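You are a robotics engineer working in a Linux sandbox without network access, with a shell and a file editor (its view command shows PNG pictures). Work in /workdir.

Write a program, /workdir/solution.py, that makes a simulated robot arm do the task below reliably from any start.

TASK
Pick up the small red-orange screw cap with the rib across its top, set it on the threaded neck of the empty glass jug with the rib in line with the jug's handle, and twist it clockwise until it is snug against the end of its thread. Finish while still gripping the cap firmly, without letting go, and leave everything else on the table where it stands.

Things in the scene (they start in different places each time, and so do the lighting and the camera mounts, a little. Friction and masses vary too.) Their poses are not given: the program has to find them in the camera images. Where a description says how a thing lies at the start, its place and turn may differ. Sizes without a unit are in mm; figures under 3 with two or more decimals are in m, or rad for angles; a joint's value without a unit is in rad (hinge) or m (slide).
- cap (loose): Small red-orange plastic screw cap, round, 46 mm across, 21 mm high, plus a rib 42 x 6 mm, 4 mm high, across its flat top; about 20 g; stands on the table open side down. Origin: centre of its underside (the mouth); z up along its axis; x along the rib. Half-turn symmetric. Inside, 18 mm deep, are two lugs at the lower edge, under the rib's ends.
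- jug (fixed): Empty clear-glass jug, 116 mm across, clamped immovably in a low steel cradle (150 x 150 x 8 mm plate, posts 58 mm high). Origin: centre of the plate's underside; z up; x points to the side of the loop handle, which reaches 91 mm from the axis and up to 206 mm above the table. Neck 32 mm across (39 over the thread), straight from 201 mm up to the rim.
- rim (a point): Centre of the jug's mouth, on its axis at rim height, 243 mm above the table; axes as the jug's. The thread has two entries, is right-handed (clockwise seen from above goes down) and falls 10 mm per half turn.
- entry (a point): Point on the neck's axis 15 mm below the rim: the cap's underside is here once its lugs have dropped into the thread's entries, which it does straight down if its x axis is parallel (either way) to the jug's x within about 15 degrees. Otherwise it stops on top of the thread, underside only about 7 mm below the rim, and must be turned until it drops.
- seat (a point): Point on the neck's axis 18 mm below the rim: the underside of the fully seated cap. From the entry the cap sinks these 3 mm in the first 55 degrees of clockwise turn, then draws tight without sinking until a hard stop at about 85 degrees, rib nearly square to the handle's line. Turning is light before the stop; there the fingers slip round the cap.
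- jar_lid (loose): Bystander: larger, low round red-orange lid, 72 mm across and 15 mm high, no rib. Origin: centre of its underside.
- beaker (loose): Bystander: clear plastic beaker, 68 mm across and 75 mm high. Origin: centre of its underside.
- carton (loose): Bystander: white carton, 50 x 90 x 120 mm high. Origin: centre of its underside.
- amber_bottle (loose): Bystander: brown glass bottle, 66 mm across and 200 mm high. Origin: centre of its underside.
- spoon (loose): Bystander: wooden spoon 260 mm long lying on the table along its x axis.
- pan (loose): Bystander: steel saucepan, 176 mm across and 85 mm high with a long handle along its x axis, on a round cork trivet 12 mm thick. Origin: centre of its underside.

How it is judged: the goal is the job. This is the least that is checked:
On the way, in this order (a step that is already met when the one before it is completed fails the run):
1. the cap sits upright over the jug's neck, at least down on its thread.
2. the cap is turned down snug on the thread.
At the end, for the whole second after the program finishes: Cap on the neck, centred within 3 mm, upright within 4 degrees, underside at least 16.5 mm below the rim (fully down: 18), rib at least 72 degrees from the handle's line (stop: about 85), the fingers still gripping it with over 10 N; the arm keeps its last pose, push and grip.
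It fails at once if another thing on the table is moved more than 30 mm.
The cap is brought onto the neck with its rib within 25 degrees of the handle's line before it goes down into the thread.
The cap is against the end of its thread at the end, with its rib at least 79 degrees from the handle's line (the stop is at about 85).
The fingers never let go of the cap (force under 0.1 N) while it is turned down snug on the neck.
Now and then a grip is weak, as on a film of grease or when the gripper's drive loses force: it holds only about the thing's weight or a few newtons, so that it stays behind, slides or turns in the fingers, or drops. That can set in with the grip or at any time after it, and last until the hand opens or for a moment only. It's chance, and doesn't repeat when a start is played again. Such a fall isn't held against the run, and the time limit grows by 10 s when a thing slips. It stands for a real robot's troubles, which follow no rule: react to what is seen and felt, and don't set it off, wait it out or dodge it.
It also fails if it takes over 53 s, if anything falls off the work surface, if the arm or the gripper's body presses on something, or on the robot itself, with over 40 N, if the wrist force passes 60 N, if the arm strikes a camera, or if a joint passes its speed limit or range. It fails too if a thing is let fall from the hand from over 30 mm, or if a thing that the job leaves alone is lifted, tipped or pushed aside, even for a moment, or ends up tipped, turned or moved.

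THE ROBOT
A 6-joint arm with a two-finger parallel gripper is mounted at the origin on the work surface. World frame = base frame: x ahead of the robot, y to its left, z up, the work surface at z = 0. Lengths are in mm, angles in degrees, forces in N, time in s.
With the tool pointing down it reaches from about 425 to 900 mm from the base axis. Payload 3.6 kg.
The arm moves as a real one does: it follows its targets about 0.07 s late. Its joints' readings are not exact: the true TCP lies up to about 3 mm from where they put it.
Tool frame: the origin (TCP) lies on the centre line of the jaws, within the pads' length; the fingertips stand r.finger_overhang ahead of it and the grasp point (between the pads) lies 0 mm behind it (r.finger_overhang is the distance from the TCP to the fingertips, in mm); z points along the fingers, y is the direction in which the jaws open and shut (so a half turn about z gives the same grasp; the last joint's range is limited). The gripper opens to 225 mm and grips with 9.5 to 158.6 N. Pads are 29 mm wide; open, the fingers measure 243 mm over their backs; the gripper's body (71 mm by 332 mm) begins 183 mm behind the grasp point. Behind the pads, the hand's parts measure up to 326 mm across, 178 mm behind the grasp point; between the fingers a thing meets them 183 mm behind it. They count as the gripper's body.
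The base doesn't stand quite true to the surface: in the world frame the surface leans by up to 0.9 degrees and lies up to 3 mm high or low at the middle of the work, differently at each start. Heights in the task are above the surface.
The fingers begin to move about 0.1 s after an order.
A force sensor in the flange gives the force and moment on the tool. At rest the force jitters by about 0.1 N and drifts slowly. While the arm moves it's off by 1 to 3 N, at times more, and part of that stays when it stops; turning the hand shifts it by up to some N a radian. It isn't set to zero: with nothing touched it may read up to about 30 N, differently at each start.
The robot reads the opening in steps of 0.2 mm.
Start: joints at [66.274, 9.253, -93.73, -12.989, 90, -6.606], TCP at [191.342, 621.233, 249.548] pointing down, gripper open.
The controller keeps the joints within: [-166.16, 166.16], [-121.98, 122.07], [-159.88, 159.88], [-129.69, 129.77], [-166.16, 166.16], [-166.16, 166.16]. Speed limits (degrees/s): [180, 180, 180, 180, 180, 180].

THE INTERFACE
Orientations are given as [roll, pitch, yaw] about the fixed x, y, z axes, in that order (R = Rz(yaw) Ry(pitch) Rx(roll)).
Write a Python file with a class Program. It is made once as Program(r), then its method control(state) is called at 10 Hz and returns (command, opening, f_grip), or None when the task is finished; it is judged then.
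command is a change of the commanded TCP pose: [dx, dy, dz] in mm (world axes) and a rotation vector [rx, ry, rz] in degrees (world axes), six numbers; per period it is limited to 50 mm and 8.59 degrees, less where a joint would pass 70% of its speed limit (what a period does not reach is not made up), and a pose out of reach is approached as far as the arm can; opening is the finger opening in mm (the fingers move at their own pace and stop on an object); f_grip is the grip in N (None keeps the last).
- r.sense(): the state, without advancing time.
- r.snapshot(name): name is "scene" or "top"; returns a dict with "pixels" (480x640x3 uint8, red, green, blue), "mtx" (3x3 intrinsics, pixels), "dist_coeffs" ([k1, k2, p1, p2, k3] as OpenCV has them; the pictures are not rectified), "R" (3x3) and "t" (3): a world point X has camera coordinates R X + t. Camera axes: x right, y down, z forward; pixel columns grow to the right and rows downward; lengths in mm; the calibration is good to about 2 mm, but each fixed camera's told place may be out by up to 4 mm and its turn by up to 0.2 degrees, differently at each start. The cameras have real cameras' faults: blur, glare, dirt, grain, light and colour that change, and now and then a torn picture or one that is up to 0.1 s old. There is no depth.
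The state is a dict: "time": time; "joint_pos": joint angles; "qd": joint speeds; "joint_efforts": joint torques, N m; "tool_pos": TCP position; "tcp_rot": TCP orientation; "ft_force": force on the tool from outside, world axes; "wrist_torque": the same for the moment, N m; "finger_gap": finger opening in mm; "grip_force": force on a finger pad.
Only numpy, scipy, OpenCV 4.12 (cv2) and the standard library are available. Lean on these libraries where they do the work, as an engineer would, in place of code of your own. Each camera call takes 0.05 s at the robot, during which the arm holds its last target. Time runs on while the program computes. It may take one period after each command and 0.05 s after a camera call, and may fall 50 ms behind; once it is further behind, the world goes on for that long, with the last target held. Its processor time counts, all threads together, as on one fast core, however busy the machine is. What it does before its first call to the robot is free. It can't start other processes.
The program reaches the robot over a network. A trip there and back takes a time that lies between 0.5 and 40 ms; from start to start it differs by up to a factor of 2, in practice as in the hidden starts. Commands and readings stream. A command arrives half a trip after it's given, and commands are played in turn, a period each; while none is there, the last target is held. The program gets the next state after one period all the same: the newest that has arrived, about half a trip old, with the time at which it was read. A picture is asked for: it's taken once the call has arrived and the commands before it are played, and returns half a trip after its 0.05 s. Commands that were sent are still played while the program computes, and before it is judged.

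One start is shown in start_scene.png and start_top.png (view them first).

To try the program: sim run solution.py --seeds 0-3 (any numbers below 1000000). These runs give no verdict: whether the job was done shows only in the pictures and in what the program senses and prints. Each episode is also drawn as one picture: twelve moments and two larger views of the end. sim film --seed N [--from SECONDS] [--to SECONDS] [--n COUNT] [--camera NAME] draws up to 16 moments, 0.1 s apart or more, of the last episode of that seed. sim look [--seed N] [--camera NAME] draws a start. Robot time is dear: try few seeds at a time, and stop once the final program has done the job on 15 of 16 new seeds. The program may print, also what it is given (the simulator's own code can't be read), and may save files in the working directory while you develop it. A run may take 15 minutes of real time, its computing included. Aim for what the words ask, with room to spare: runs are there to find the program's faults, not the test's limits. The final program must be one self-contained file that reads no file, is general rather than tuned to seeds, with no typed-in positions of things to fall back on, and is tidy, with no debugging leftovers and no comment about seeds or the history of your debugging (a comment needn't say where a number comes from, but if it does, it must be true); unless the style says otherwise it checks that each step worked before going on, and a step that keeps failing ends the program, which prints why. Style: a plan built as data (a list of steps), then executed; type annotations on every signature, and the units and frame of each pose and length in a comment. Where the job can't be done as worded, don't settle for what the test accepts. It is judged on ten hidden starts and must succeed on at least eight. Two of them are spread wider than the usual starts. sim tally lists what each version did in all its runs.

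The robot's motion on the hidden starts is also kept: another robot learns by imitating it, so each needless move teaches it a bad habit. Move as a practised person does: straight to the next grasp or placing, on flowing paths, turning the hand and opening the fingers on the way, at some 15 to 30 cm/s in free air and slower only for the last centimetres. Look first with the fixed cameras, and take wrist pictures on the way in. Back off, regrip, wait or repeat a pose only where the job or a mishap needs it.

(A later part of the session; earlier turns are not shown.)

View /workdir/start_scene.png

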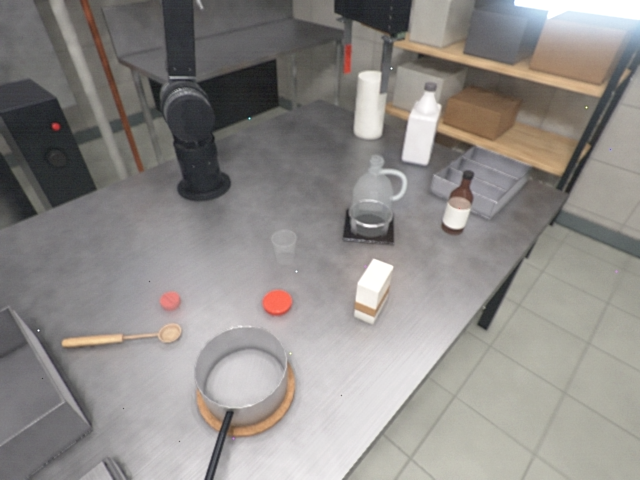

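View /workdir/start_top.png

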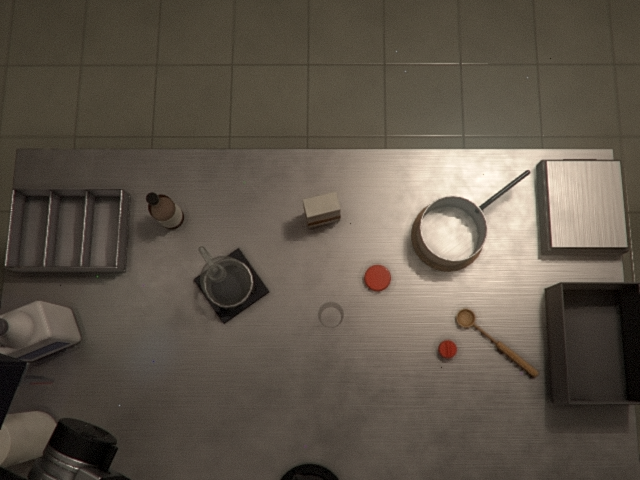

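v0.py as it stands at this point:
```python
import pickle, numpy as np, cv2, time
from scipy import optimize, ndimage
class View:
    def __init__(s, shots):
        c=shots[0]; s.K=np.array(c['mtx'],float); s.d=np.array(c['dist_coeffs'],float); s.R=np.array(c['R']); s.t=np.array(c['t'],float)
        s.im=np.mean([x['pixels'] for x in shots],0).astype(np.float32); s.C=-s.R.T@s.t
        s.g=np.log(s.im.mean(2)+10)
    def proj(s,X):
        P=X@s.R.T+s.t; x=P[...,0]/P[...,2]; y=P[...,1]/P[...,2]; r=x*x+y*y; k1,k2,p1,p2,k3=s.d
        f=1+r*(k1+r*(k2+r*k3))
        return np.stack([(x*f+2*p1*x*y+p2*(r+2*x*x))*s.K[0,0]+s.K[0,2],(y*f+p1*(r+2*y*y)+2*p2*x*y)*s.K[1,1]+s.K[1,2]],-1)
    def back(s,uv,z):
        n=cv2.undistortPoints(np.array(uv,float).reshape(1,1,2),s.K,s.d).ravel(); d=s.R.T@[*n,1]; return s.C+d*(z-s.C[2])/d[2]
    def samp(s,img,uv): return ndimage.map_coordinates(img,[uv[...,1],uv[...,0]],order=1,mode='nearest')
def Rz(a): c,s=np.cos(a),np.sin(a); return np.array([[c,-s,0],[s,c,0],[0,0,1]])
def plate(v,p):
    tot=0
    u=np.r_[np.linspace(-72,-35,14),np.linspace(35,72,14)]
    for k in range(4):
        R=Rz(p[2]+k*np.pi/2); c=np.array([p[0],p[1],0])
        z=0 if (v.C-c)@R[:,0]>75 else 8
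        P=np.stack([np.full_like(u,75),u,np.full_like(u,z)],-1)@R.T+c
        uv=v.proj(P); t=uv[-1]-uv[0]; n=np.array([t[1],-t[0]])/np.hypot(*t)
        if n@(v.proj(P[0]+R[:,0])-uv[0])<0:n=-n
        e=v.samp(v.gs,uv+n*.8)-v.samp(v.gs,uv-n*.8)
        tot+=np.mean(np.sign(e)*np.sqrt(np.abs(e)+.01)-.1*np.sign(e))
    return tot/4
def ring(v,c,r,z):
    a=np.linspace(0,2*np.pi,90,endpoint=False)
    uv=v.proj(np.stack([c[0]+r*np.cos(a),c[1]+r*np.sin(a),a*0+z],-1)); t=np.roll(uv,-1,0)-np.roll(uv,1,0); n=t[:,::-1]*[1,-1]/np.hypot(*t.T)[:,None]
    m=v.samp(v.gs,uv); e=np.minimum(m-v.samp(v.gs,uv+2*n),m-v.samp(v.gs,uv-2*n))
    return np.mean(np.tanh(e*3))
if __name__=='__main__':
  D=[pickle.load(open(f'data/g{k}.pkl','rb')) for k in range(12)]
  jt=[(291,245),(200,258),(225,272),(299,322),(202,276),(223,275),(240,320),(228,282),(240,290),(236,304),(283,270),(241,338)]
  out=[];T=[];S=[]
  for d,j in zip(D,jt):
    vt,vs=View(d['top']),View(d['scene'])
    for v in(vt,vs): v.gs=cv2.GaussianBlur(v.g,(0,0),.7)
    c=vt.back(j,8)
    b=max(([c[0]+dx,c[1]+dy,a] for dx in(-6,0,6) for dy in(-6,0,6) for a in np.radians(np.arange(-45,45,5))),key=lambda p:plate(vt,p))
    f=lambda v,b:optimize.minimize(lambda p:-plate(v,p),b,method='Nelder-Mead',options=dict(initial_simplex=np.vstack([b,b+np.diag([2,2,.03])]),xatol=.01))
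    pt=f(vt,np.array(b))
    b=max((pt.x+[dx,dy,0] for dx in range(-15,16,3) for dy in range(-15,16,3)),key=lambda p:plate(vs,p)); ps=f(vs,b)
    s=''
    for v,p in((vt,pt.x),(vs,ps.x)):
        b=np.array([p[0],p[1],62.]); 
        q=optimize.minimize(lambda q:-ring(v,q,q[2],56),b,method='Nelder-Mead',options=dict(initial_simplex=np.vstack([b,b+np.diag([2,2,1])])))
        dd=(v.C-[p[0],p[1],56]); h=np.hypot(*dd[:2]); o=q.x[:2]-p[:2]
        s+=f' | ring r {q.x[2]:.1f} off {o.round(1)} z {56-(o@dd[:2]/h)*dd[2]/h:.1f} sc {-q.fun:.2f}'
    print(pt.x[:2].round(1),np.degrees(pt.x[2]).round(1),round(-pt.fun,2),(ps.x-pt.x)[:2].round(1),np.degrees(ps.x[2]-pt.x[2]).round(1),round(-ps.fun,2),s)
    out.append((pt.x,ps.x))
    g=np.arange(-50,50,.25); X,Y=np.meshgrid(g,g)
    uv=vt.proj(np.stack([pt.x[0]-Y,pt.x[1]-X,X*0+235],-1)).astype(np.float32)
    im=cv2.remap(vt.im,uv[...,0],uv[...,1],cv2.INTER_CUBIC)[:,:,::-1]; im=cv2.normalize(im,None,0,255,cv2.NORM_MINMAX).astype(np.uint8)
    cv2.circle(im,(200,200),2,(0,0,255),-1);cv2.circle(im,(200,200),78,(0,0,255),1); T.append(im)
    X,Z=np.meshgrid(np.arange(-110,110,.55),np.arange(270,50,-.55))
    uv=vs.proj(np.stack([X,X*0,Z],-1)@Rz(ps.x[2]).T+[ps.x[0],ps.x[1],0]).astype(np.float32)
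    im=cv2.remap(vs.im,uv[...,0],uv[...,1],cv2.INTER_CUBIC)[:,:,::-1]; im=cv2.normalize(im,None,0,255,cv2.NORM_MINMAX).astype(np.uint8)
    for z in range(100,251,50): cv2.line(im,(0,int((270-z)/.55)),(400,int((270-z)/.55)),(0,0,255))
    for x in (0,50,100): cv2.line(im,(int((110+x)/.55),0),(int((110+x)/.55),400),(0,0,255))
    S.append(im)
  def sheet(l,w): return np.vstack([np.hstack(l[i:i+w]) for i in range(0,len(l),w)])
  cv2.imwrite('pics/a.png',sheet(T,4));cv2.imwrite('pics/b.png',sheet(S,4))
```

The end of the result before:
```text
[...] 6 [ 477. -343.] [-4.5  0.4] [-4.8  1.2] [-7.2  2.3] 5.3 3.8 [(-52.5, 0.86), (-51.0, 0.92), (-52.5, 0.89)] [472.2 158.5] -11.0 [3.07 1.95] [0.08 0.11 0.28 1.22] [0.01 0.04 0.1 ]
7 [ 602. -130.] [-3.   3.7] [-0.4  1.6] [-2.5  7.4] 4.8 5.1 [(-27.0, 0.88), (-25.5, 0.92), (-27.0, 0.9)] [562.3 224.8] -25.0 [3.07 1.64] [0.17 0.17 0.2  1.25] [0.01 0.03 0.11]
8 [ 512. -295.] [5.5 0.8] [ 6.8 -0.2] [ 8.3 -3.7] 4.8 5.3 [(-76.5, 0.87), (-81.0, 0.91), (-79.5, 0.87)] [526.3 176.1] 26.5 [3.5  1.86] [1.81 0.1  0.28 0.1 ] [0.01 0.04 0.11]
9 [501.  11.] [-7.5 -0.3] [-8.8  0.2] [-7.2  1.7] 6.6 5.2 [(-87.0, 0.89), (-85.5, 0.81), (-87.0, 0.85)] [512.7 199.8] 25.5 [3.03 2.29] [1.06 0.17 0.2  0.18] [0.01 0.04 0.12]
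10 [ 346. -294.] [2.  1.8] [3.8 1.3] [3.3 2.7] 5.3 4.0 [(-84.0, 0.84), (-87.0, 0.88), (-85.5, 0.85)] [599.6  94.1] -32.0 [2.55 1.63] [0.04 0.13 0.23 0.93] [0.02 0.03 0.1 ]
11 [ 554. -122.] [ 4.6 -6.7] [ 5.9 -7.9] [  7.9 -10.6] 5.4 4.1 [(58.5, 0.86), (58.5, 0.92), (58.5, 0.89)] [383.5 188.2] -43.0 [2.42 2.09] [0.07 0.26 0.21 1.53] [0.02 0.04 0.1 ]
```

```bash
cd /workdir; cat > p_exp.py <<'E'
import pickle, os
class Program:
    def __init__(s,r):
        s.r=r; s.log=[]; s.pics=[]; s.k=len(os.listdir('data'))
        s.st=r.sense()
        sh={n:[r.snapshot(n) for _ in range(3)] for n in('top','scene')}; s.sh=sh
        top,sc=View(sh['top']),View(sh['scene'])
        c=find_disc(top,23,21); pt,a=fit_disc(top,c,23,21,3); ps,b=fit_disc(sc,c,23,21,9)
        ct,cs=top.lift(pt,0),sc.lift(ps,0); s.rib,_=find_rib([(top,ct),(sc,cs)]); s.cap=(ct+cs)/2
        px,s.jy=find_jug(top,sc); s.jug=(top.lift(px[0],0)+sc.lift(px[1],0))/2
        s.p=s.st['tool_pos'].copy(); s.R=Rotation.from_euler('xyz',s.st['tcp_rot'],degrees=True); s.yaw=np.radians(s.st['tcp_rot'][2])
        s.op=70;s.f=60; s.tag=''; s.g=s.run(); s.sc=sc
    def go(s,p,yaw=None):
        if yaw is not None: s.yaw=yaw
        R=Rotation.from_euler('xyz',[np.pi,0,s.yaw]); d=[*(p-s.p),*(R*s.R.inv()).as_rotvec(degrees=True)]; s.p=np.array(p,float); s.R=R
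        yield d,s.op,s.f
    def mv(s,p,yaw=None,T=1):
        p0,y0=s.p.copy(),s.yaw; yaw=y0 if yaw is None else yaw; n=int(T*10)
        pol=lambda p:np.array([np.hypot(p[0],p[1]),np.arctan2(p[1],p[0]),p[2]])
        for i in range(1,n+1):
            u=(1-np.cos(np.pi*i/n))/2; q=pol(p0)+(pol(p)-pol(p0))*u
            yield from s.go(np.array([q[0]*np.cos(q[1]),q[0]*np.sin(q[1]),q[2]]),y0+(yaw-y0)*u)
    def wait(s,n):
        for _ in range(n): yield from s.go(s.p)
    def snap(s,tag):
        s.pics.append((tag,s.st,s.r.snapshot('scene'),s.r.snapshot('top')))
    def ft(s): return np.r_[s.st['ft_force'],s.st['wrist_torque']]
    def run(s):
        Z=np.array([0,0,1.])
        v=s.sc.eye-s.jug; yj=wrap(np.arctan2(v[1],v[0]),np.pi)
        gy=wrap(yj-s.jy+s.rib,np.pi); yj=gy+wrap(s.jy-s.rib,np.pi)
        print(s.cap,s.jug,np.degrees([s.rib,s.jy,gy,yj]))
        yield from s.mv(s.p+60*Z,T=.6)
        yield from s.mv(s.cap+300*Z,gy,3.5)
        yield from s.mv(s.cap+16*Z,gy,2); yield from s.wait(2); s.snap('pre')
        s.op=0; s.tag='close'; yield from s.wait(10); s.snap('grip'); s.tag='lift'
        yield from s.mv(s.cap+290*Z,gy,1.6); yield from s.wait(2); s.snap('up')
        yield from s.mv(s.jug+290*Z,yj,1.8)
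        yield from s.mv(s.jug+(243+16+7)*Z,yj,.6); yield from s.wait(3); s.snap('hover')
        Rj=rot_z(s.jy); H=s.jug+(243+16+7)*Z
        for off in [(0,0),(5,0),(-5,0),(0,5),(0,-5),(0,0)]:
            s.tag=f'idle{off}'
            yield from s.mv(H+Rj@[*off,0],T=.4); yield from s.wait(3); f0=s.ft(); s.tag=f'down{off}'
            while s.p[2]>H[2]-17:
                yield from s.go(s.p-.5*Z)
                if np.linalg.norm((s.ft()-f0)[:3])>4: break
            s.tag=f'hold{off}'; yield from s.wait(5); print(off,s.p.round(1),s.st['tool_pos'].round(1),(s.ft()-f0).round(3)); s.snap(s.tag)
            s.tag='up'; yield from s.mv(np.array([*s.p[:2],min(H[2],s.p[2]+15)]),T=.4)
            if off==(0,0) and s.p[2]>H[2]-10: H[2]=min(H[2],s.log[-6][3][2]+4) if s.log[-6][3][2]>H[2]-10 else H[2]-2
    def control(s,st):
        s.st=st; c=next(s.g,None); s.log.append((s.tag,st,s.yaw,s.p.copy()))
        if c is None or st['time']>51:
            pickle.dump(dict(log=s.log,pics=s.pics,sh=s.sh,jy=s.jy),open(f'data/e{s.k}.pkl','wb')); print(s.k); return None
        return c
E
cat p_head.py p_vis.py p_exp.py > exp.py; sim run exp.py --seeds 2-2
```

```text
seed 2: ran (30.62 s, 0.1 s of it while the program computed)
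  peaks (forces smoothed over 0.04 s; joint_speed as a share of its limit): {'wrist_N': 12.09, 'joint_speed': 0.5}
  printed:
    [ 475.31375878 -334.74367783    0.        ] [446.7372916  40.5493474   0.       ] [ 27.         -37.5         18.65651871 -45.84348129]
    (0, 0) [446.7  40.5 261.5] [444.5  49.9 262.8] [-0.704  0.259  6.193 -0.13   0.267 -0.018]
    (5, 0) [450.7  37.5 261. ] [448.9  46.8 262.9] [-1.926 -0.469  9.017 -0.255  0.592 -0.012]
    (-5, 0) [442.8  43.6 261. ] [440.4  52.8 262.6] [-1.345  0.066  7.246 -0.158  0.208 -0.026]
    (0, 5) [449.8  44.5 261. ] [448.   53.7 263. ] [-1.359  0.571  9.561 -0.252  0.562 -0.022]
    (0, -5) [443.7  36.6 261. ] [441.2  46.  262.5] [-1.484  0.194  6.353 -0.047  0.315 -0.035]
    (0, 0) [446.7  40.5 261. ] [444.8  50.  262.8] [-0.128 -0.031  7.977 -0.186  0.269 -0.009]
    12
seed 2 drawn, picture: /workdir/pics/film_13_2.png
1 run
```

View /workdir/pics/film_13_2.png

```bash
cd /workdir; cat > a1.py <<'E'
import pickle,sys,numpy as np,cv2
exec(open('p_head.py').read()+open('p_vis.py').read())
np.set_printoptions(suppress=True,linewidth=200)
d=pickle.load(open(sys.argv[1],'rb'))
a,b=map(float,sys.argv[2:4])
for tag,s,y,p in d['log']:
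    if a<s['time']<b: print(f"{s['time']:.2f}",tag,p.round(2),s['tool_pos'].round(2),s['tcp_rot'].round(2),s['ft_force'].round(2),(s['wrist_torque']*1000).round(0),round(s['finger_gap'],1),round(s['grip_force'],1))
L=[]
for tag,s,a,b in d['pics'][:6]:
    col=[]
    for x in(a,b):
        v=View([x]); c=v.project(s['tool_pos']); col.append(cv2.resize(cv2.getRectSubPix(x['pixels'][:,:,::-1].copy(),(80,80),tuple(c)),(320,320),interpolation=cv2.INTER_CUBIC))
    L.append(np.vstack(col))
cv2.imwrite('pics/a.png',np.hstack(L))
E
python3 a1.py data/e12.pkl 6.5 19
```

View /workdir/pics/a.png

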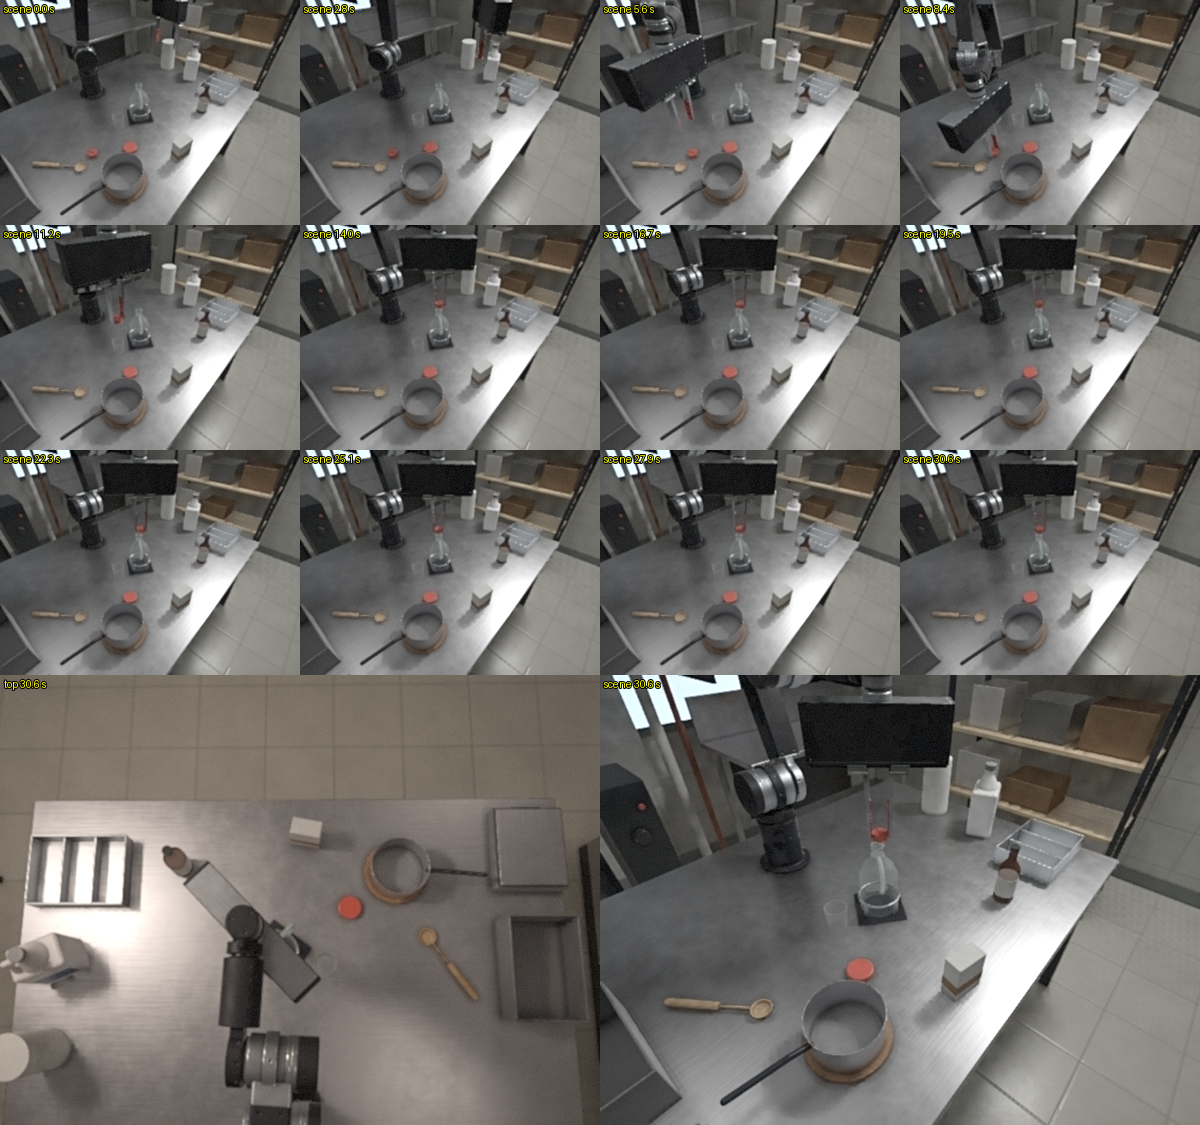

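```text
6.53  [ 475.31 -334.74   17.75] [ 472.95 -326.29   36.56] [179.69  -0.17  18.65] [ -1.27  -7.54 -25.65] [475. 100. -48.] 70.0 0.0
6.62  [ 475.31 -334.74   16.  ] [ 472.96 -326.3    27.74] [179.7   -0.17  18.65] [ -1.79  -7.33 -24.64] [473. 102. -36.] 70.0 0.0
6.72  [ 475.31 -334.74   16.  ] [ 472.82 -326.17   21.51] [179.76  -0.13  18.65] [ -1.12  -6.27 -25.64] [468.  89. -46.] 70.0 0.0
6.83  [ 475.31 -334.74   16.  ] [ 472.78 -325.71   18.4 ] [179.87  -0.13  18.65] [ -1.35  -7.11 -24.18] [474.  89. -49.] 70.0 0.0
6.92 close [ 475.31 -334.74   16.  ] [ 472.68 -325.61   17.53] [179.91  -0.11  18.65] [ -1.41  -6.82 -23.67] [465.  88. -43.] 70.0 0.0
7.21 close [ 475.31 -334.74   16.  ] [ 472.4  -325.36   16.71] [179.98  -0.07  18.65] [ -2.05  -7.02 -23.44] [462.  80. -54.] 70.0 0.0
7.31 close [ 475.31 -334.74   16.  ] [ 472.36 -325.34   16.61] [179.99  -0.06  18.65] [ -1.78  -6.8  -23.64] [442.  36. -63.] 66.2 0.0
7.41 close [ 475.31 -334.74   16.  ] [ 472.34 -325.32   16.56] [180.    -0.06  18.65] [ -1.99  -6.6  -23.61] [432.  32. -54.] 54.3 0.0
7.51 close [ 475.31 -334.74   16.  ] [ 472.34 -325.32   16.55] [180.    -0.06  18.65] [ -2.06  -6.87 -23.67] [477.  60. -61.] 44.7 60.0
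7.61 close [ 475.31 -334.74   16.  ] [ 472.34 -325.32   16.55] [180.    -0.06  18.65] [ -1.96  -6.64 -23.23] [464.  82. -60.] 44.5 60.0
7.71 close [ 475.31 -334.74   16.  ] [ 472.33 -325.31   16.53] [180.    -0.06  18.65] [ -2.38  -6.71 -23.51] [456.  72. -65.] 44.5 60.0
7.81 close [ 475.31 -334.74   16.  ] [ 472.33 -325.31   16.53] [180.    -0.06  18.65] [ -2.14  -6.84 -23.53] [463.  71. -62.] 44.5 60.0
7.91 close [ 475.31 -334.74   16.  ] [ 472.33 -325.31   16.53] [180.    -0.06  18.65] [ -2.2   -6.63 -23.46] [470.  71. -55.] 44.5 60.0
8.01 close [ 475.31 -334.74   16.  ] [ 472.34 -325.31   16.54] [180.    -0.06  18.65] [ -2.16  -6.75 -23.37] [457.  68. -47.] 44.5 60.0
8.11 lift [ 475.31 -334.74   18.63] [ 472.34 -325.32   16.54] [180.    -0.06  18.65] [ -2.19  -6.75 -23.42] [457.  69. -51.] 44.5 60.0
8.39 lift [ 475.31 -334.74   26.43] [ 472.33 -325.32   16.53] [180.    -0.06  18.65] [ -2.09  -6.83 -23.44] [466.  79. -61.] 44.5 60.0
8.49 lift [ 475.31 -334.74   39.09] [ 471.56 -324.62   16.6 ] [-179.89    0.01   18.65] [  0.18  -8.87 -25.5 ] [ 337. -136.  -52.] 44.5 60.0
8.59 lift [ 475.31 -334.74   56.13] [ 468.94 -322.25   21.29] [-179.53    0.21   18.65] [ -1.53  -6.79 -28.27] [529. 164. -32.] 44.5 60.0
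8.69 lift [ 475.31 -334.74   76.89] [ 469.46 -322.7    34.01] [-179.59    0.18   18.65] [ -1.59  -7.6  -26.52] [449.  61. -54.] 44.5 60.0
8.79 lift [ 475.31 -334.74  100.57] [ 469.7  -322.93   50.69] [-179.61    0.17   18.65] [ -1.23  -7.72 -25.14] [466.  70. -43.] 44.5 60.0
8.89 lift [ 475.31 -334.74  126.27] [ 469.93 -323.15   71.04] [-179.62    0.16   18.65] [ -1.76  -7.23 -25.56] [467.  90. -46.] 44.5 60.0
8.99 lift [ 475.31 -334.74  153.  ] [ 470.19 -323.36   94.36] [-179.63    0.15   18.65] [ -2.89  -7.02 -24.37] [451.  83. -54.] 44.5 60.0
9.09 lift [ 475.31 -334.74  179.73] [ 470.44 -323.58  119.75] [-179.64    0.15   18.65] [ -2.05  -7.36 -24.64] [451.  88. -54.] 44.5 60.0
9.19 lift [ 475.31 -334.74  205.43] [ 470.7  -323.83  146.3 ] [-179.65    0.14   18.65] [ -1.26  -6.63 -25.21] [473.  93. -52.] 44.5 60.0
9.29 lift [ 475.31 -334.74  229.11] [ 470.93 -324.03  172.92] [-179.66    0.14   18.65] [ -1.65  -7.   -24.03] [470.  86. -47.] 44.5 60.0
9.39 lift [ 475.31 -334.74  249.87] [ 471.14 -324.23  198.64] [-179.67    0.13   18.65] [ -1.26  -7.87 -23.6 ] [493.  90. -41.] 44.5 60.0
9.49 lift [ 475.31 -334.74  266.91] [ 471.33 -324.41  222.44] [-179.67    0.13   18.65] [ -1.51  -7.46 -23.61] [472.  91. -48.] 44.5 60.0
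9.59 lift [ 475.31 -334.74  279.57] [ 471.49 -324.55  243.43] [-179.68    0.12   18.65] [ -1.61  -7.53 -23.13] [474.  92. -45.] 44.5 60.0
9.69 lift [ 475.31 -334.74  287.37] [ 471.61 -324.64  260.75] [-179.69    0.12   18.65] [ -1.32  -7.59 -23.18] [465.  66. -56.] 44.5 60.0
9.79 lift [ 475.31 -334.74  290.  ] [ 471.7  -324.73  273.77] [-179.69    0.12   18.65] [ -1.83  -7.33 -22.79] [464.  78. -42.] 44.5 60.0
9.89 lift [ 475.31 -334.74  290.  ] [ 471.76 -324.79  282.61] [-179.72    0.1    18.65] [ -1.85  -7.37 -23.62] [483.  87. -49.] 44.5 60.0
9.99 lift [ 475.31 -334.74  290.  ] [ 472.05 -325.03  287.41] [-179.82    0.04   18.65] [ -1.55  -7.05 -22.96] [467.  87. -45.] 44.5 60.0
10.09 lift [ 476.27 -331.62  290.  ] [ 472.13 -325.12  288.83] [-179.88    0.01   18.65] [ -1.32  -7.13 -24.64] [465.  95. -40.] 44.5 60.0
10.38 lift [ 478.99 -322.34  290.  ] [ 472.27 -325.26  290.22] [-179.98   -0.04   18.65] [ -1.48  -6.85 -25.2 ] [462.  64. -51.] 44.5 60.0
10.48 lift [ 483.06 -307.19  290.  ] [ 473.01 -323.99  291.52] [179.91  -0.1   18.36] [ -3.31  -9.93 -26.2 ] [152. 252. -40.] 44.5 60.0
10.58 lift [ 487.85 -286.64  290.  ] [ 477.27 -316.99  294.92] [179.63  -0.29  16.86] [ -1.58 -10.32 -22.95] [106. 145. -30.] 44.5 60.0
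10.68 lift [ 492.6  -261.37  290.  ] [ 482.01 -302.95  296.18] [179.53  -0.39  14.56] [ -1.87  -9.44 -25.1 ] [210. 133. -27.] 44.5 60.0
10.78 lift [ 496.52 -232.27  290.  ] [ 486.81 -282.66  296.12] [179.58  -0.42  11.42] [ -2.24  -9.45 -24.71] [253.  91. -35.] 44.5 60.0
10.88 lift [ 498.93 -200.4   290.  ] [ 491.76 -257.66  296.17] [179.63  -0.47   7.53] [ -2.34  -9.85 -23.78] [298.  12. -25.] 44.5 60.0
10.98 lift [ 499.32 -166.95  290.  ] [ 496.   -228.72  296.22] [179.69  -0.52   3.  ] [ -1.14  -8.32 -24.62] [358. -41. -10.] 44.5 60.0
11.08 lift [ 497.45 -133.15  290.  ] [ 498.78 -196.89  296.27] [179.76  -0.57  -2.03] [ -1.83  -8.42 -23.86] [417. -92.   4.] 44.5 60.0
11.18 lift [ 493.36 -100.21  290.  ] [ 499.58 -163.35  296.33] [179.84  -0.6   -7.41] [ -1.8   -7.81 -24.35] [ 456. -142.   -4.] 44.5 60.0
11.28 lift [487.36 -69.24 290.  ] [ 498.1  -129.34  296.35] [179.94  -0.62 -12.97] [ -2.93  -6.47 -23.83] [ 489. -168.    2.] 44.5 60.0
11.38 lift [480.01 -41.14 290.  ] [494.38 -96.12 296.39] [-179.96   -0.63  -18.55] [ -2.03  -7.58 -25.12] [ 548. -193.   20.] 44.5 60.0
11.48 lift [472.   -16.64 290.  ] [488.68 -64.73 296.4 ] [-179.87   -0.62  -23.97] [ -2.52  -5.95 -24.38] [ 578. -199.   28.] 44.5 60.0
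11.58 lift [464.09   3.79 290.  ] [481.55 -36.19 296.42] [-179.78   -0.59  -29.08] [ -1.82  -6.03 -25.57] [ 594. -189.   25.] 44.5 60.0
11.68 lift [457.04  19.83 290.  ] [473.68 -11.2  296.42] [-179.71   -0.56  -33.71] [ -2.84  -5.46 -24.67] [ 589. -178.   43.] 44.5 60.0
11.78 lift [451.49  31.33 290.  ] [465.83   9.72 296.41] [-179.65   -0.52  -37.73] [ -3.08  -5.44 -23.62] [ 601. -164.   49.] 44.5 60.0
11.88 lift [447.95  38.25 290.  ] [458.76  26.23 296.43] [-179.6    -0.48  -41.01] [ -3.19  -5.72 -24.56] [ 589. -159.   49.] 44.5 60.0
11.98 lift [446.74  40.55 290.  ] [453.11  38.19 296.4 ] [-179.57   -0.45  -43.45] [ -4.2   -4.54 -23.72] [ 572. -140.   40.] 44.5 60.0
12.08 lift [446.74  40.55 288.39] [449.43  45.52 296.4 ] [-179.56   -0.43  -44.98] [ -3.55  -4.81 -24.55] [ 569. -152.   55.] 44.5 60.0
12.18 lift [446.74  40.55 284.  ] [447.15  48.69 295.07] [-179.63   -0.34  -45.67] [ -2.4   -5.38 -22.71] [ 448. -246.   48.] 44.5 60.0
12.28 lift [446.74  40.55 278.  ] [444.15  49.64 290.75] [-179.91   -0.03  -45.8 ] [ -2.47  -6.8  -22.08] [ 331. -324.   56.] 44.5 60.0
12.38 lift [446.74  40.55 272.  ] [442.66  50.03 285.23] [179.97   0.1  -45.82] [ -3.51  -6.54 -23.68] [ 335. -268.   49.] 44.5 60.0
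12.48 lift [446.74  40.55 267.61] [443.17  50.25 279.93] [-179.93   -0.    -45.83] [ -2.75  -7.12 -24.65] [ 354. -309.   52.] 44.5 60.0
12.58 lift [446.74  40.55 266.  ] [443.35  50.41 274.55] [-179.86   -0.08  -45.83] [ -3.09  -7.05 -25.32] [ 339. -295.   54.] 44.5 60.0
12.68 lift [446.74  40.55 266.  ] [443.51  50.51 270.49] [-179.81   -0.14  -45.83] [ -3.26  -6.75 -24.11] [ 316. -265.   61.] 44.5 60.0
12.78 lift [446.74  40.55 266.  ] [443.59  50.55 268.09] [-179.84   -0.1   -45.83] [ -2.88  -6.03 -24.93] [ 338. -286.   54.] 44.5 60.0
12.88 lift [446.74  40.55 266.  ] [443.74  50.42 267.39] [-179.89   -0.08  -45.83] [ -3.08  -6.38 -23.96] [ 334. -307.   53.] 44.5 60.0
12.98 idle(0, 0) [446.74  40.55 266.  ] [443.77  50.14 267.03] [-179.95   -0.08  -45.84] [ -3.06  -6.77 -24.36] [ 330. -301.   55.] 44.5 60.0
13.27 idle(0, 0) [446.74  40.55 266.  ] [443.81  50.01 266.6 ] [-180.     -0.05  -45.84] [ -3.14  -6.59 -24.13] [ 357. -299.   54.] 44.5 60.0
13.37 idle(0, 0) [446.74  40.55 266.  ] [443.81  49.99 266.56] [180.    -0.05 -45.84] [ -3.23  -6.64 -24.03] [ 340. -288.   53.] 44.5 60.0
13.47 idle(0, 0) [446.74  40.55 266.  ] [443.8   49.97 266.54] [179.99  -0.05 -45.84] [ -3.33  -6.68 -24.11] [ 349. -294.   51.] 44.5 60.0
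13.57 idle(0, 0) [446.74  40.55 266.  ] [443.81  49.97 266.53] [179.99  -0.05 -45.84] [ -3.49  -6.53 -24.01] [ 340. -297.   50.] 44.5 60.0
13.67 idle(0, 0) [446.74  40.55 266.  ] [443.81  49.96 266.54] [179.99  -0.05 -45.84] [ -3.03  -6.73 -23.99] [ 352. -296.   52.] 44.5 60.0
13.77 idle(0, 0) [446.74  40.55 266.  ] [443.79  49.96 266.52] [179.99  -0.05 -45.84] [ -3.03  -6.59 -24.28] [ 342. -301.   52.] 44.5 60.0
13.87 down(0, 0) [446.74  40.55 265.5 ] [443.81  49.94 266.53] [179.99  -0.05 -45.84] [ -2.89  -6.68 -24.06] [ 333. -290.   56.] 44.5 60.0
13.97 down(0, 0) [446.74  40.55 265.  ] [443.81  49.95 266.54] [179.99  -0.05 -45.84] [ -3.07  -6.73 -23.85] [ 338. -288.   60.] 44.5 60.0
14.07 down(0, 0) [446.74  40.55 264.5 ] [444.24  49.94 266.67] [-179.96   -0.1   -45.84] [ -2.33  -6.5  -23.77] [ 351. -360.   55.] 44.5 60.0
14.17 down(0, 0) [446.74  40.55 264.  ] [443.99  49.94 265.93] [-179.98   -0.08  -45.84] [ -2.18  -6.64 -24.01] [ 338. -283.   60.] 44.5 60.0
14.27 down(0, 0) [446.74  40.55 263.5 ] [443.91  49.94 265.4 ] [-179.98   -0.08  -45.84] [ -2.76  -6.24 -24.34] [ 334. -298.   50.] 44.5 60.0
14.37 down(0, 0) [446.74  40.55 263.  ] [443.87  49.94 264.6 ] [179.99  -0.06 -45.84] [ -2.64  -6.49 -24.32] [ 339. -299.   64.] 44.5 60.0
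14.47 down(0, 0) [446.74  40.55 262.5 ] [443.85  49.95 264.  ] [179.98  -0.05 -45.84] [ -2.84  -6.28 -24.1 ] [ 336. -304.   48.] 44.5 60.0
14.57 down(0, 0) [446.74  40.55 262.  ] [443.86  49.96 263.53] [179.99  -0.05 -45.84] [ -2.72  -6.2  -23.94] [ 330. -300.   51.] 44.5 60.0
14.67 down(0, 0) [446.74  40.55 261.5 ] [443.86  49.94 263.06] [179.99  -0.05 -45.84] [ -2.58  -5.82 -23.08] [ 346. -210.   50.] 44.5 60.0
14.77 hold(0, 0) [446.74  40.55 261.5 ] [444.14  49.93 262.92] [-179.98   -0.09  -45.84] [ -3.41  -6.06 -20.14] [310. -22.  26.] 44.5 60.0
14.87 hold(0, 0) [446.74  40.55 261.5 ] [444.41  49.92 262.84] [-179.94   -0.13  -45.84] [ -3.7   -6.4  -17.58] [250.  79.  31.] 44.5 60.0
14.97 hold(0, 0) [446.74  40.55 261.5 ] [444.47  49.91 262.82] [-179.94   -0.13  -45.84] [ -3.61  -6.4  -17.89] [201. -31.  35.] 44.5 60.0
15.07 hold(0, 0) [446.74  40.55 261.5 ] [444.48  49.9  262.83] [-179.94   -0.13  -45.84] [ -3.69  -6.31 -17.72] [212. -15.  51.] 44.5 60.0
15.17 hold(0, 0) [446.74  40.55 261.5 ] [444.48  49.91 262.84] [-179.94   -0.13  -45.84] [ -3.63  -6.28 -17.92] [209. -23.  44.] 44.5 60.0
15.27 up [446.74  40.55 262.16] [444.47  49.9  262.83] [-179.94   -0.13  -45.84] [ -3.59  -6.43 -17.87] [203. -23.  38.] 44.5 60.0
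15.55 up [446.74  40.55 263.75] [444.48  49.89 262.83] [-179.94   -0.13  -45.84] [ -3.51  -6.31 -17.83] [205. -15.  32.] 44.5 60.0
15.65 up [446.74  40.55 265.34] [444.47  49.91 262.82] [-179.94   -0.13  -45.84] [ -3.63  -6.23 -17.92] [201. -14.  28.] 44.5 60.0
15.75 up [446.74  40.55 266.  ] [444.47  49.92 262.83] [-179.94   -0.13  -45.84] [ -3.8   -6.32 -17.9 ] [202. -21.  39.] 44.5 60.0
15.85 idle(5, 0) [447.32  40.11 265.93] [443.92  49.94 262.77] [-180.     -0.07  -45.84] [ -2.42  -6.19 -18.03] [ 118. -569.   55.] 44.5 60.0
15.95 idle(5, 0) [448.72  39.03 265.75] [443.46  49.96 262.86] [179.95  -0.01 -45.84] [ -2.64  -6.36 -20.54] [ 185. -414.   64.] 44.5 60.0
16.05 idle(5, 0) [450.12  37.95 265.57] [443.3   49.98 263.34] [179.91   0.04 -45.84] [ -3.77  -6.33 -23.96] [ 321. -230.   47.] 44.5 60.0
16.15 idle(5, 0) [450.7   37.51 265.5 ] [444.77  49.9  264.34] [179.94   0.   -45.84] [ -3.03  -6.69 -24.39] [ 340. -301.   61.] 44.5 60.0
16.25 idle(5, 0) [450.7   37.51 265.5 ] [446.27  49.16 264.93] [179.95  -0.01 -45.93] [ -2.4   -6.75 -24.58] [ 336. -343.   56.] 44.5 60.0
16.35 idle(5, 0) [450.7   37.51 265.5 ] [447.15  48.27 265.32] [179.96  -0.02 -45.96] [ -2.45  -6.43 -24.39] [ 317. -335.   55.] 44.5 60.0
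16.45 idle(5, 0) [450.7   37.51 265.5 ] [447.57  47.72 265.71] [179.98  -0.04 -45.91] [ -2.83  -6.13 -24.71] [ 336. -310.   47.] 44.5 60.0
16.55 down(5, 0) [450.7   37.51 265.  ] [447.77  47.36 265.93] [179.99  -0.06 -45.89] [ -2.45  -6.48 -24.31] [ 330. -298.   47.] 44.5 60.0
16.65 down(5, 0) [450.7   37.51 264.5 ] [447.86  47.12 266.04] [-180.     -0.07  -45.88] [ -3.1   -6.25 -24.61] [ 338. -291.   53.] 44.5 60.0
16.75 down(5, 0) [450.7   37.51 264.  ] [447.88  46.98 266.02] [-180.     -0.07  -45.88] [ -3.06  -6.44 -24.66] [ 343. -312.   60.] 44.5 60.0
16.85 down(5, 0) [450.7   37.51 263.5 ] [447.89  46.91 266.03] [-180.     -0.07  -45.87] [ -3.02  -6.6  -24.59] [ 336. -302.   54.] 44.5 60.0
16.95 down(5, 0) [450.7   37.51 263.  ] [447.89  46.89 266.02] [-180.     -0.07  -45.86] [ -3.1   -6.63 -24.65] [ 338. -292.   53.] 44.5 60.0
17.05 down(5, 0) [450.7   37.51 262.5 ] [448.24  46.86 265.93] [-179.99   -0.08  -45.86] [ -3.24  -6.66 -24.75] [ 325. -297.   51.] 44.5 60.0
17.15 down(5, 0) [450.7   37.51 262.  ] [449.03  46.81 265.9 ] [-179.91   -0.16  -45.85] [ -3.36  -6.1  -24.23] [ 341. -332.   52.] 44.5 60.0
17.25 down(5, 0) [450.7   37.51 261.5 ] [448.52  46.85 264.47] [-179.96   -0.11  -45.85] [ -2.92  -6.59 -24.66] [ 337. -287.   55.] 44.5 60.0
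17.35 down(5, 0) [450.7   37.51 261.  ] [448.19  46.86 263.35] [-179.98   -0.08  -45.85] [ -3.1   -5.94 -24.1 ] [ 336. -302.   45.] 44.5 60.0
17.45 hold(5, 0) [450.7   37.51 261.  ] [448.43  46.84 263.  ] [-179.95   -0.12  -45.85] [ -3.75  -6.31 -18.48] [227. 124.  36.] 44.5 60.0
17.55 hold(5, 0) [450.7   37.51 261.  ] [448.79  46.82 262.93] [-179.91   -0.16  -45.85] [ -3.84  -6.48 -15.69] [139. 125.  37.] 44.5 60.0
17.65 hold(5, 0) [450.7   37.51 261.  ] [448.85  46.81 262.93] [-179.9    -0.17  -45.85] [ -4.    -6.99 -15.25] [ 88. 288.  42.] 44.5 60.0
17.75 hold(5, 0) [450.7   37.51 261.  ] [448.85  46.81 262.94] [-179.9    -0.17  -45.85] [ -4.28  -6.72 -15.44] [ 67. 296.  44.] 44.5 60.0
17.85 hold(5, 0) [450.7   37.51 261.  ] [448.84  46.79 262.93] [-179.9    -0.17  -45.85] [ -4.07  -7.   -15.35] [ 80. 294.  32.] 44.5 60.0
17.95 up [450.7   37.51 261.66] [448.86  46.81 262.93] [-179.9    -0.17  -45.85] [ -4.38  -6.95 -15.29] [ 75. 294.  35.] 44.5 60.0
18.23 up [450.7   37.51 263.25] [448.86  46.8  262.95] [-179.9    -0.18  -45.85] [ -4.19  -6.89 -15.19] [ 69. 296.  28.] 44.5 60.0
18.33 up [450.7   37.51 264.84] [448.86  46.81 262.94] [-179.9    -0.17  -45.85] [ -4.29  -6.73 -15.32] [ 81. 302.  38.] 44.5 60.0
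18.43 up [450.7   37.51 265.5 ] [448.85  46.8  262.93] [-179.9    -0.17  -45.85] [ -4.16  -6.87 -15.1 ] [ 66. 299.  38.] 44.5 60.0
18.53 idle(-5, 0) [449.55  38.41 265.5 ] [448.35  46.86 262.91] [-179.96   -0.11  -45.85] [ -1.72  -6.51 -17.17] [ 201. -620.   72.] 44.5 60.0
18.63 idle(-5, 0) [446.75  40.58 265.5 ] [447.78  46.88 262.86] [179.98  -0.04 -45.85] [ -2.01  -6.05 -16.68] [ 288. -521.   60.] 44.5 60.0
18.73 idle(-5, 0) [443.94  42.72 265.5 ] [447.49  46.91 262.7 ] [179.95  -0.01 -45.85] [ -2.04  -5.67 -11.63] [ 362. -449.   65.] 44.5 60.0
18.83 idle(-5, 0) [442.77  43.59 265.5 ] [445.94  47.45 263.09] [179.89   0.01 -45.77] [ -1.88  -6.76 -24.73] [ 271. -382.   47.] 44.5 60.0
18.93 idle(-5, 0) [442.77  43.59 265.5 ] [443.74  49.54 264.85] [179.95  -0.05 -45.74] [ -2.95  -6.41 -23.87] [ 390. -245.   59.] 44.5 60.0
```

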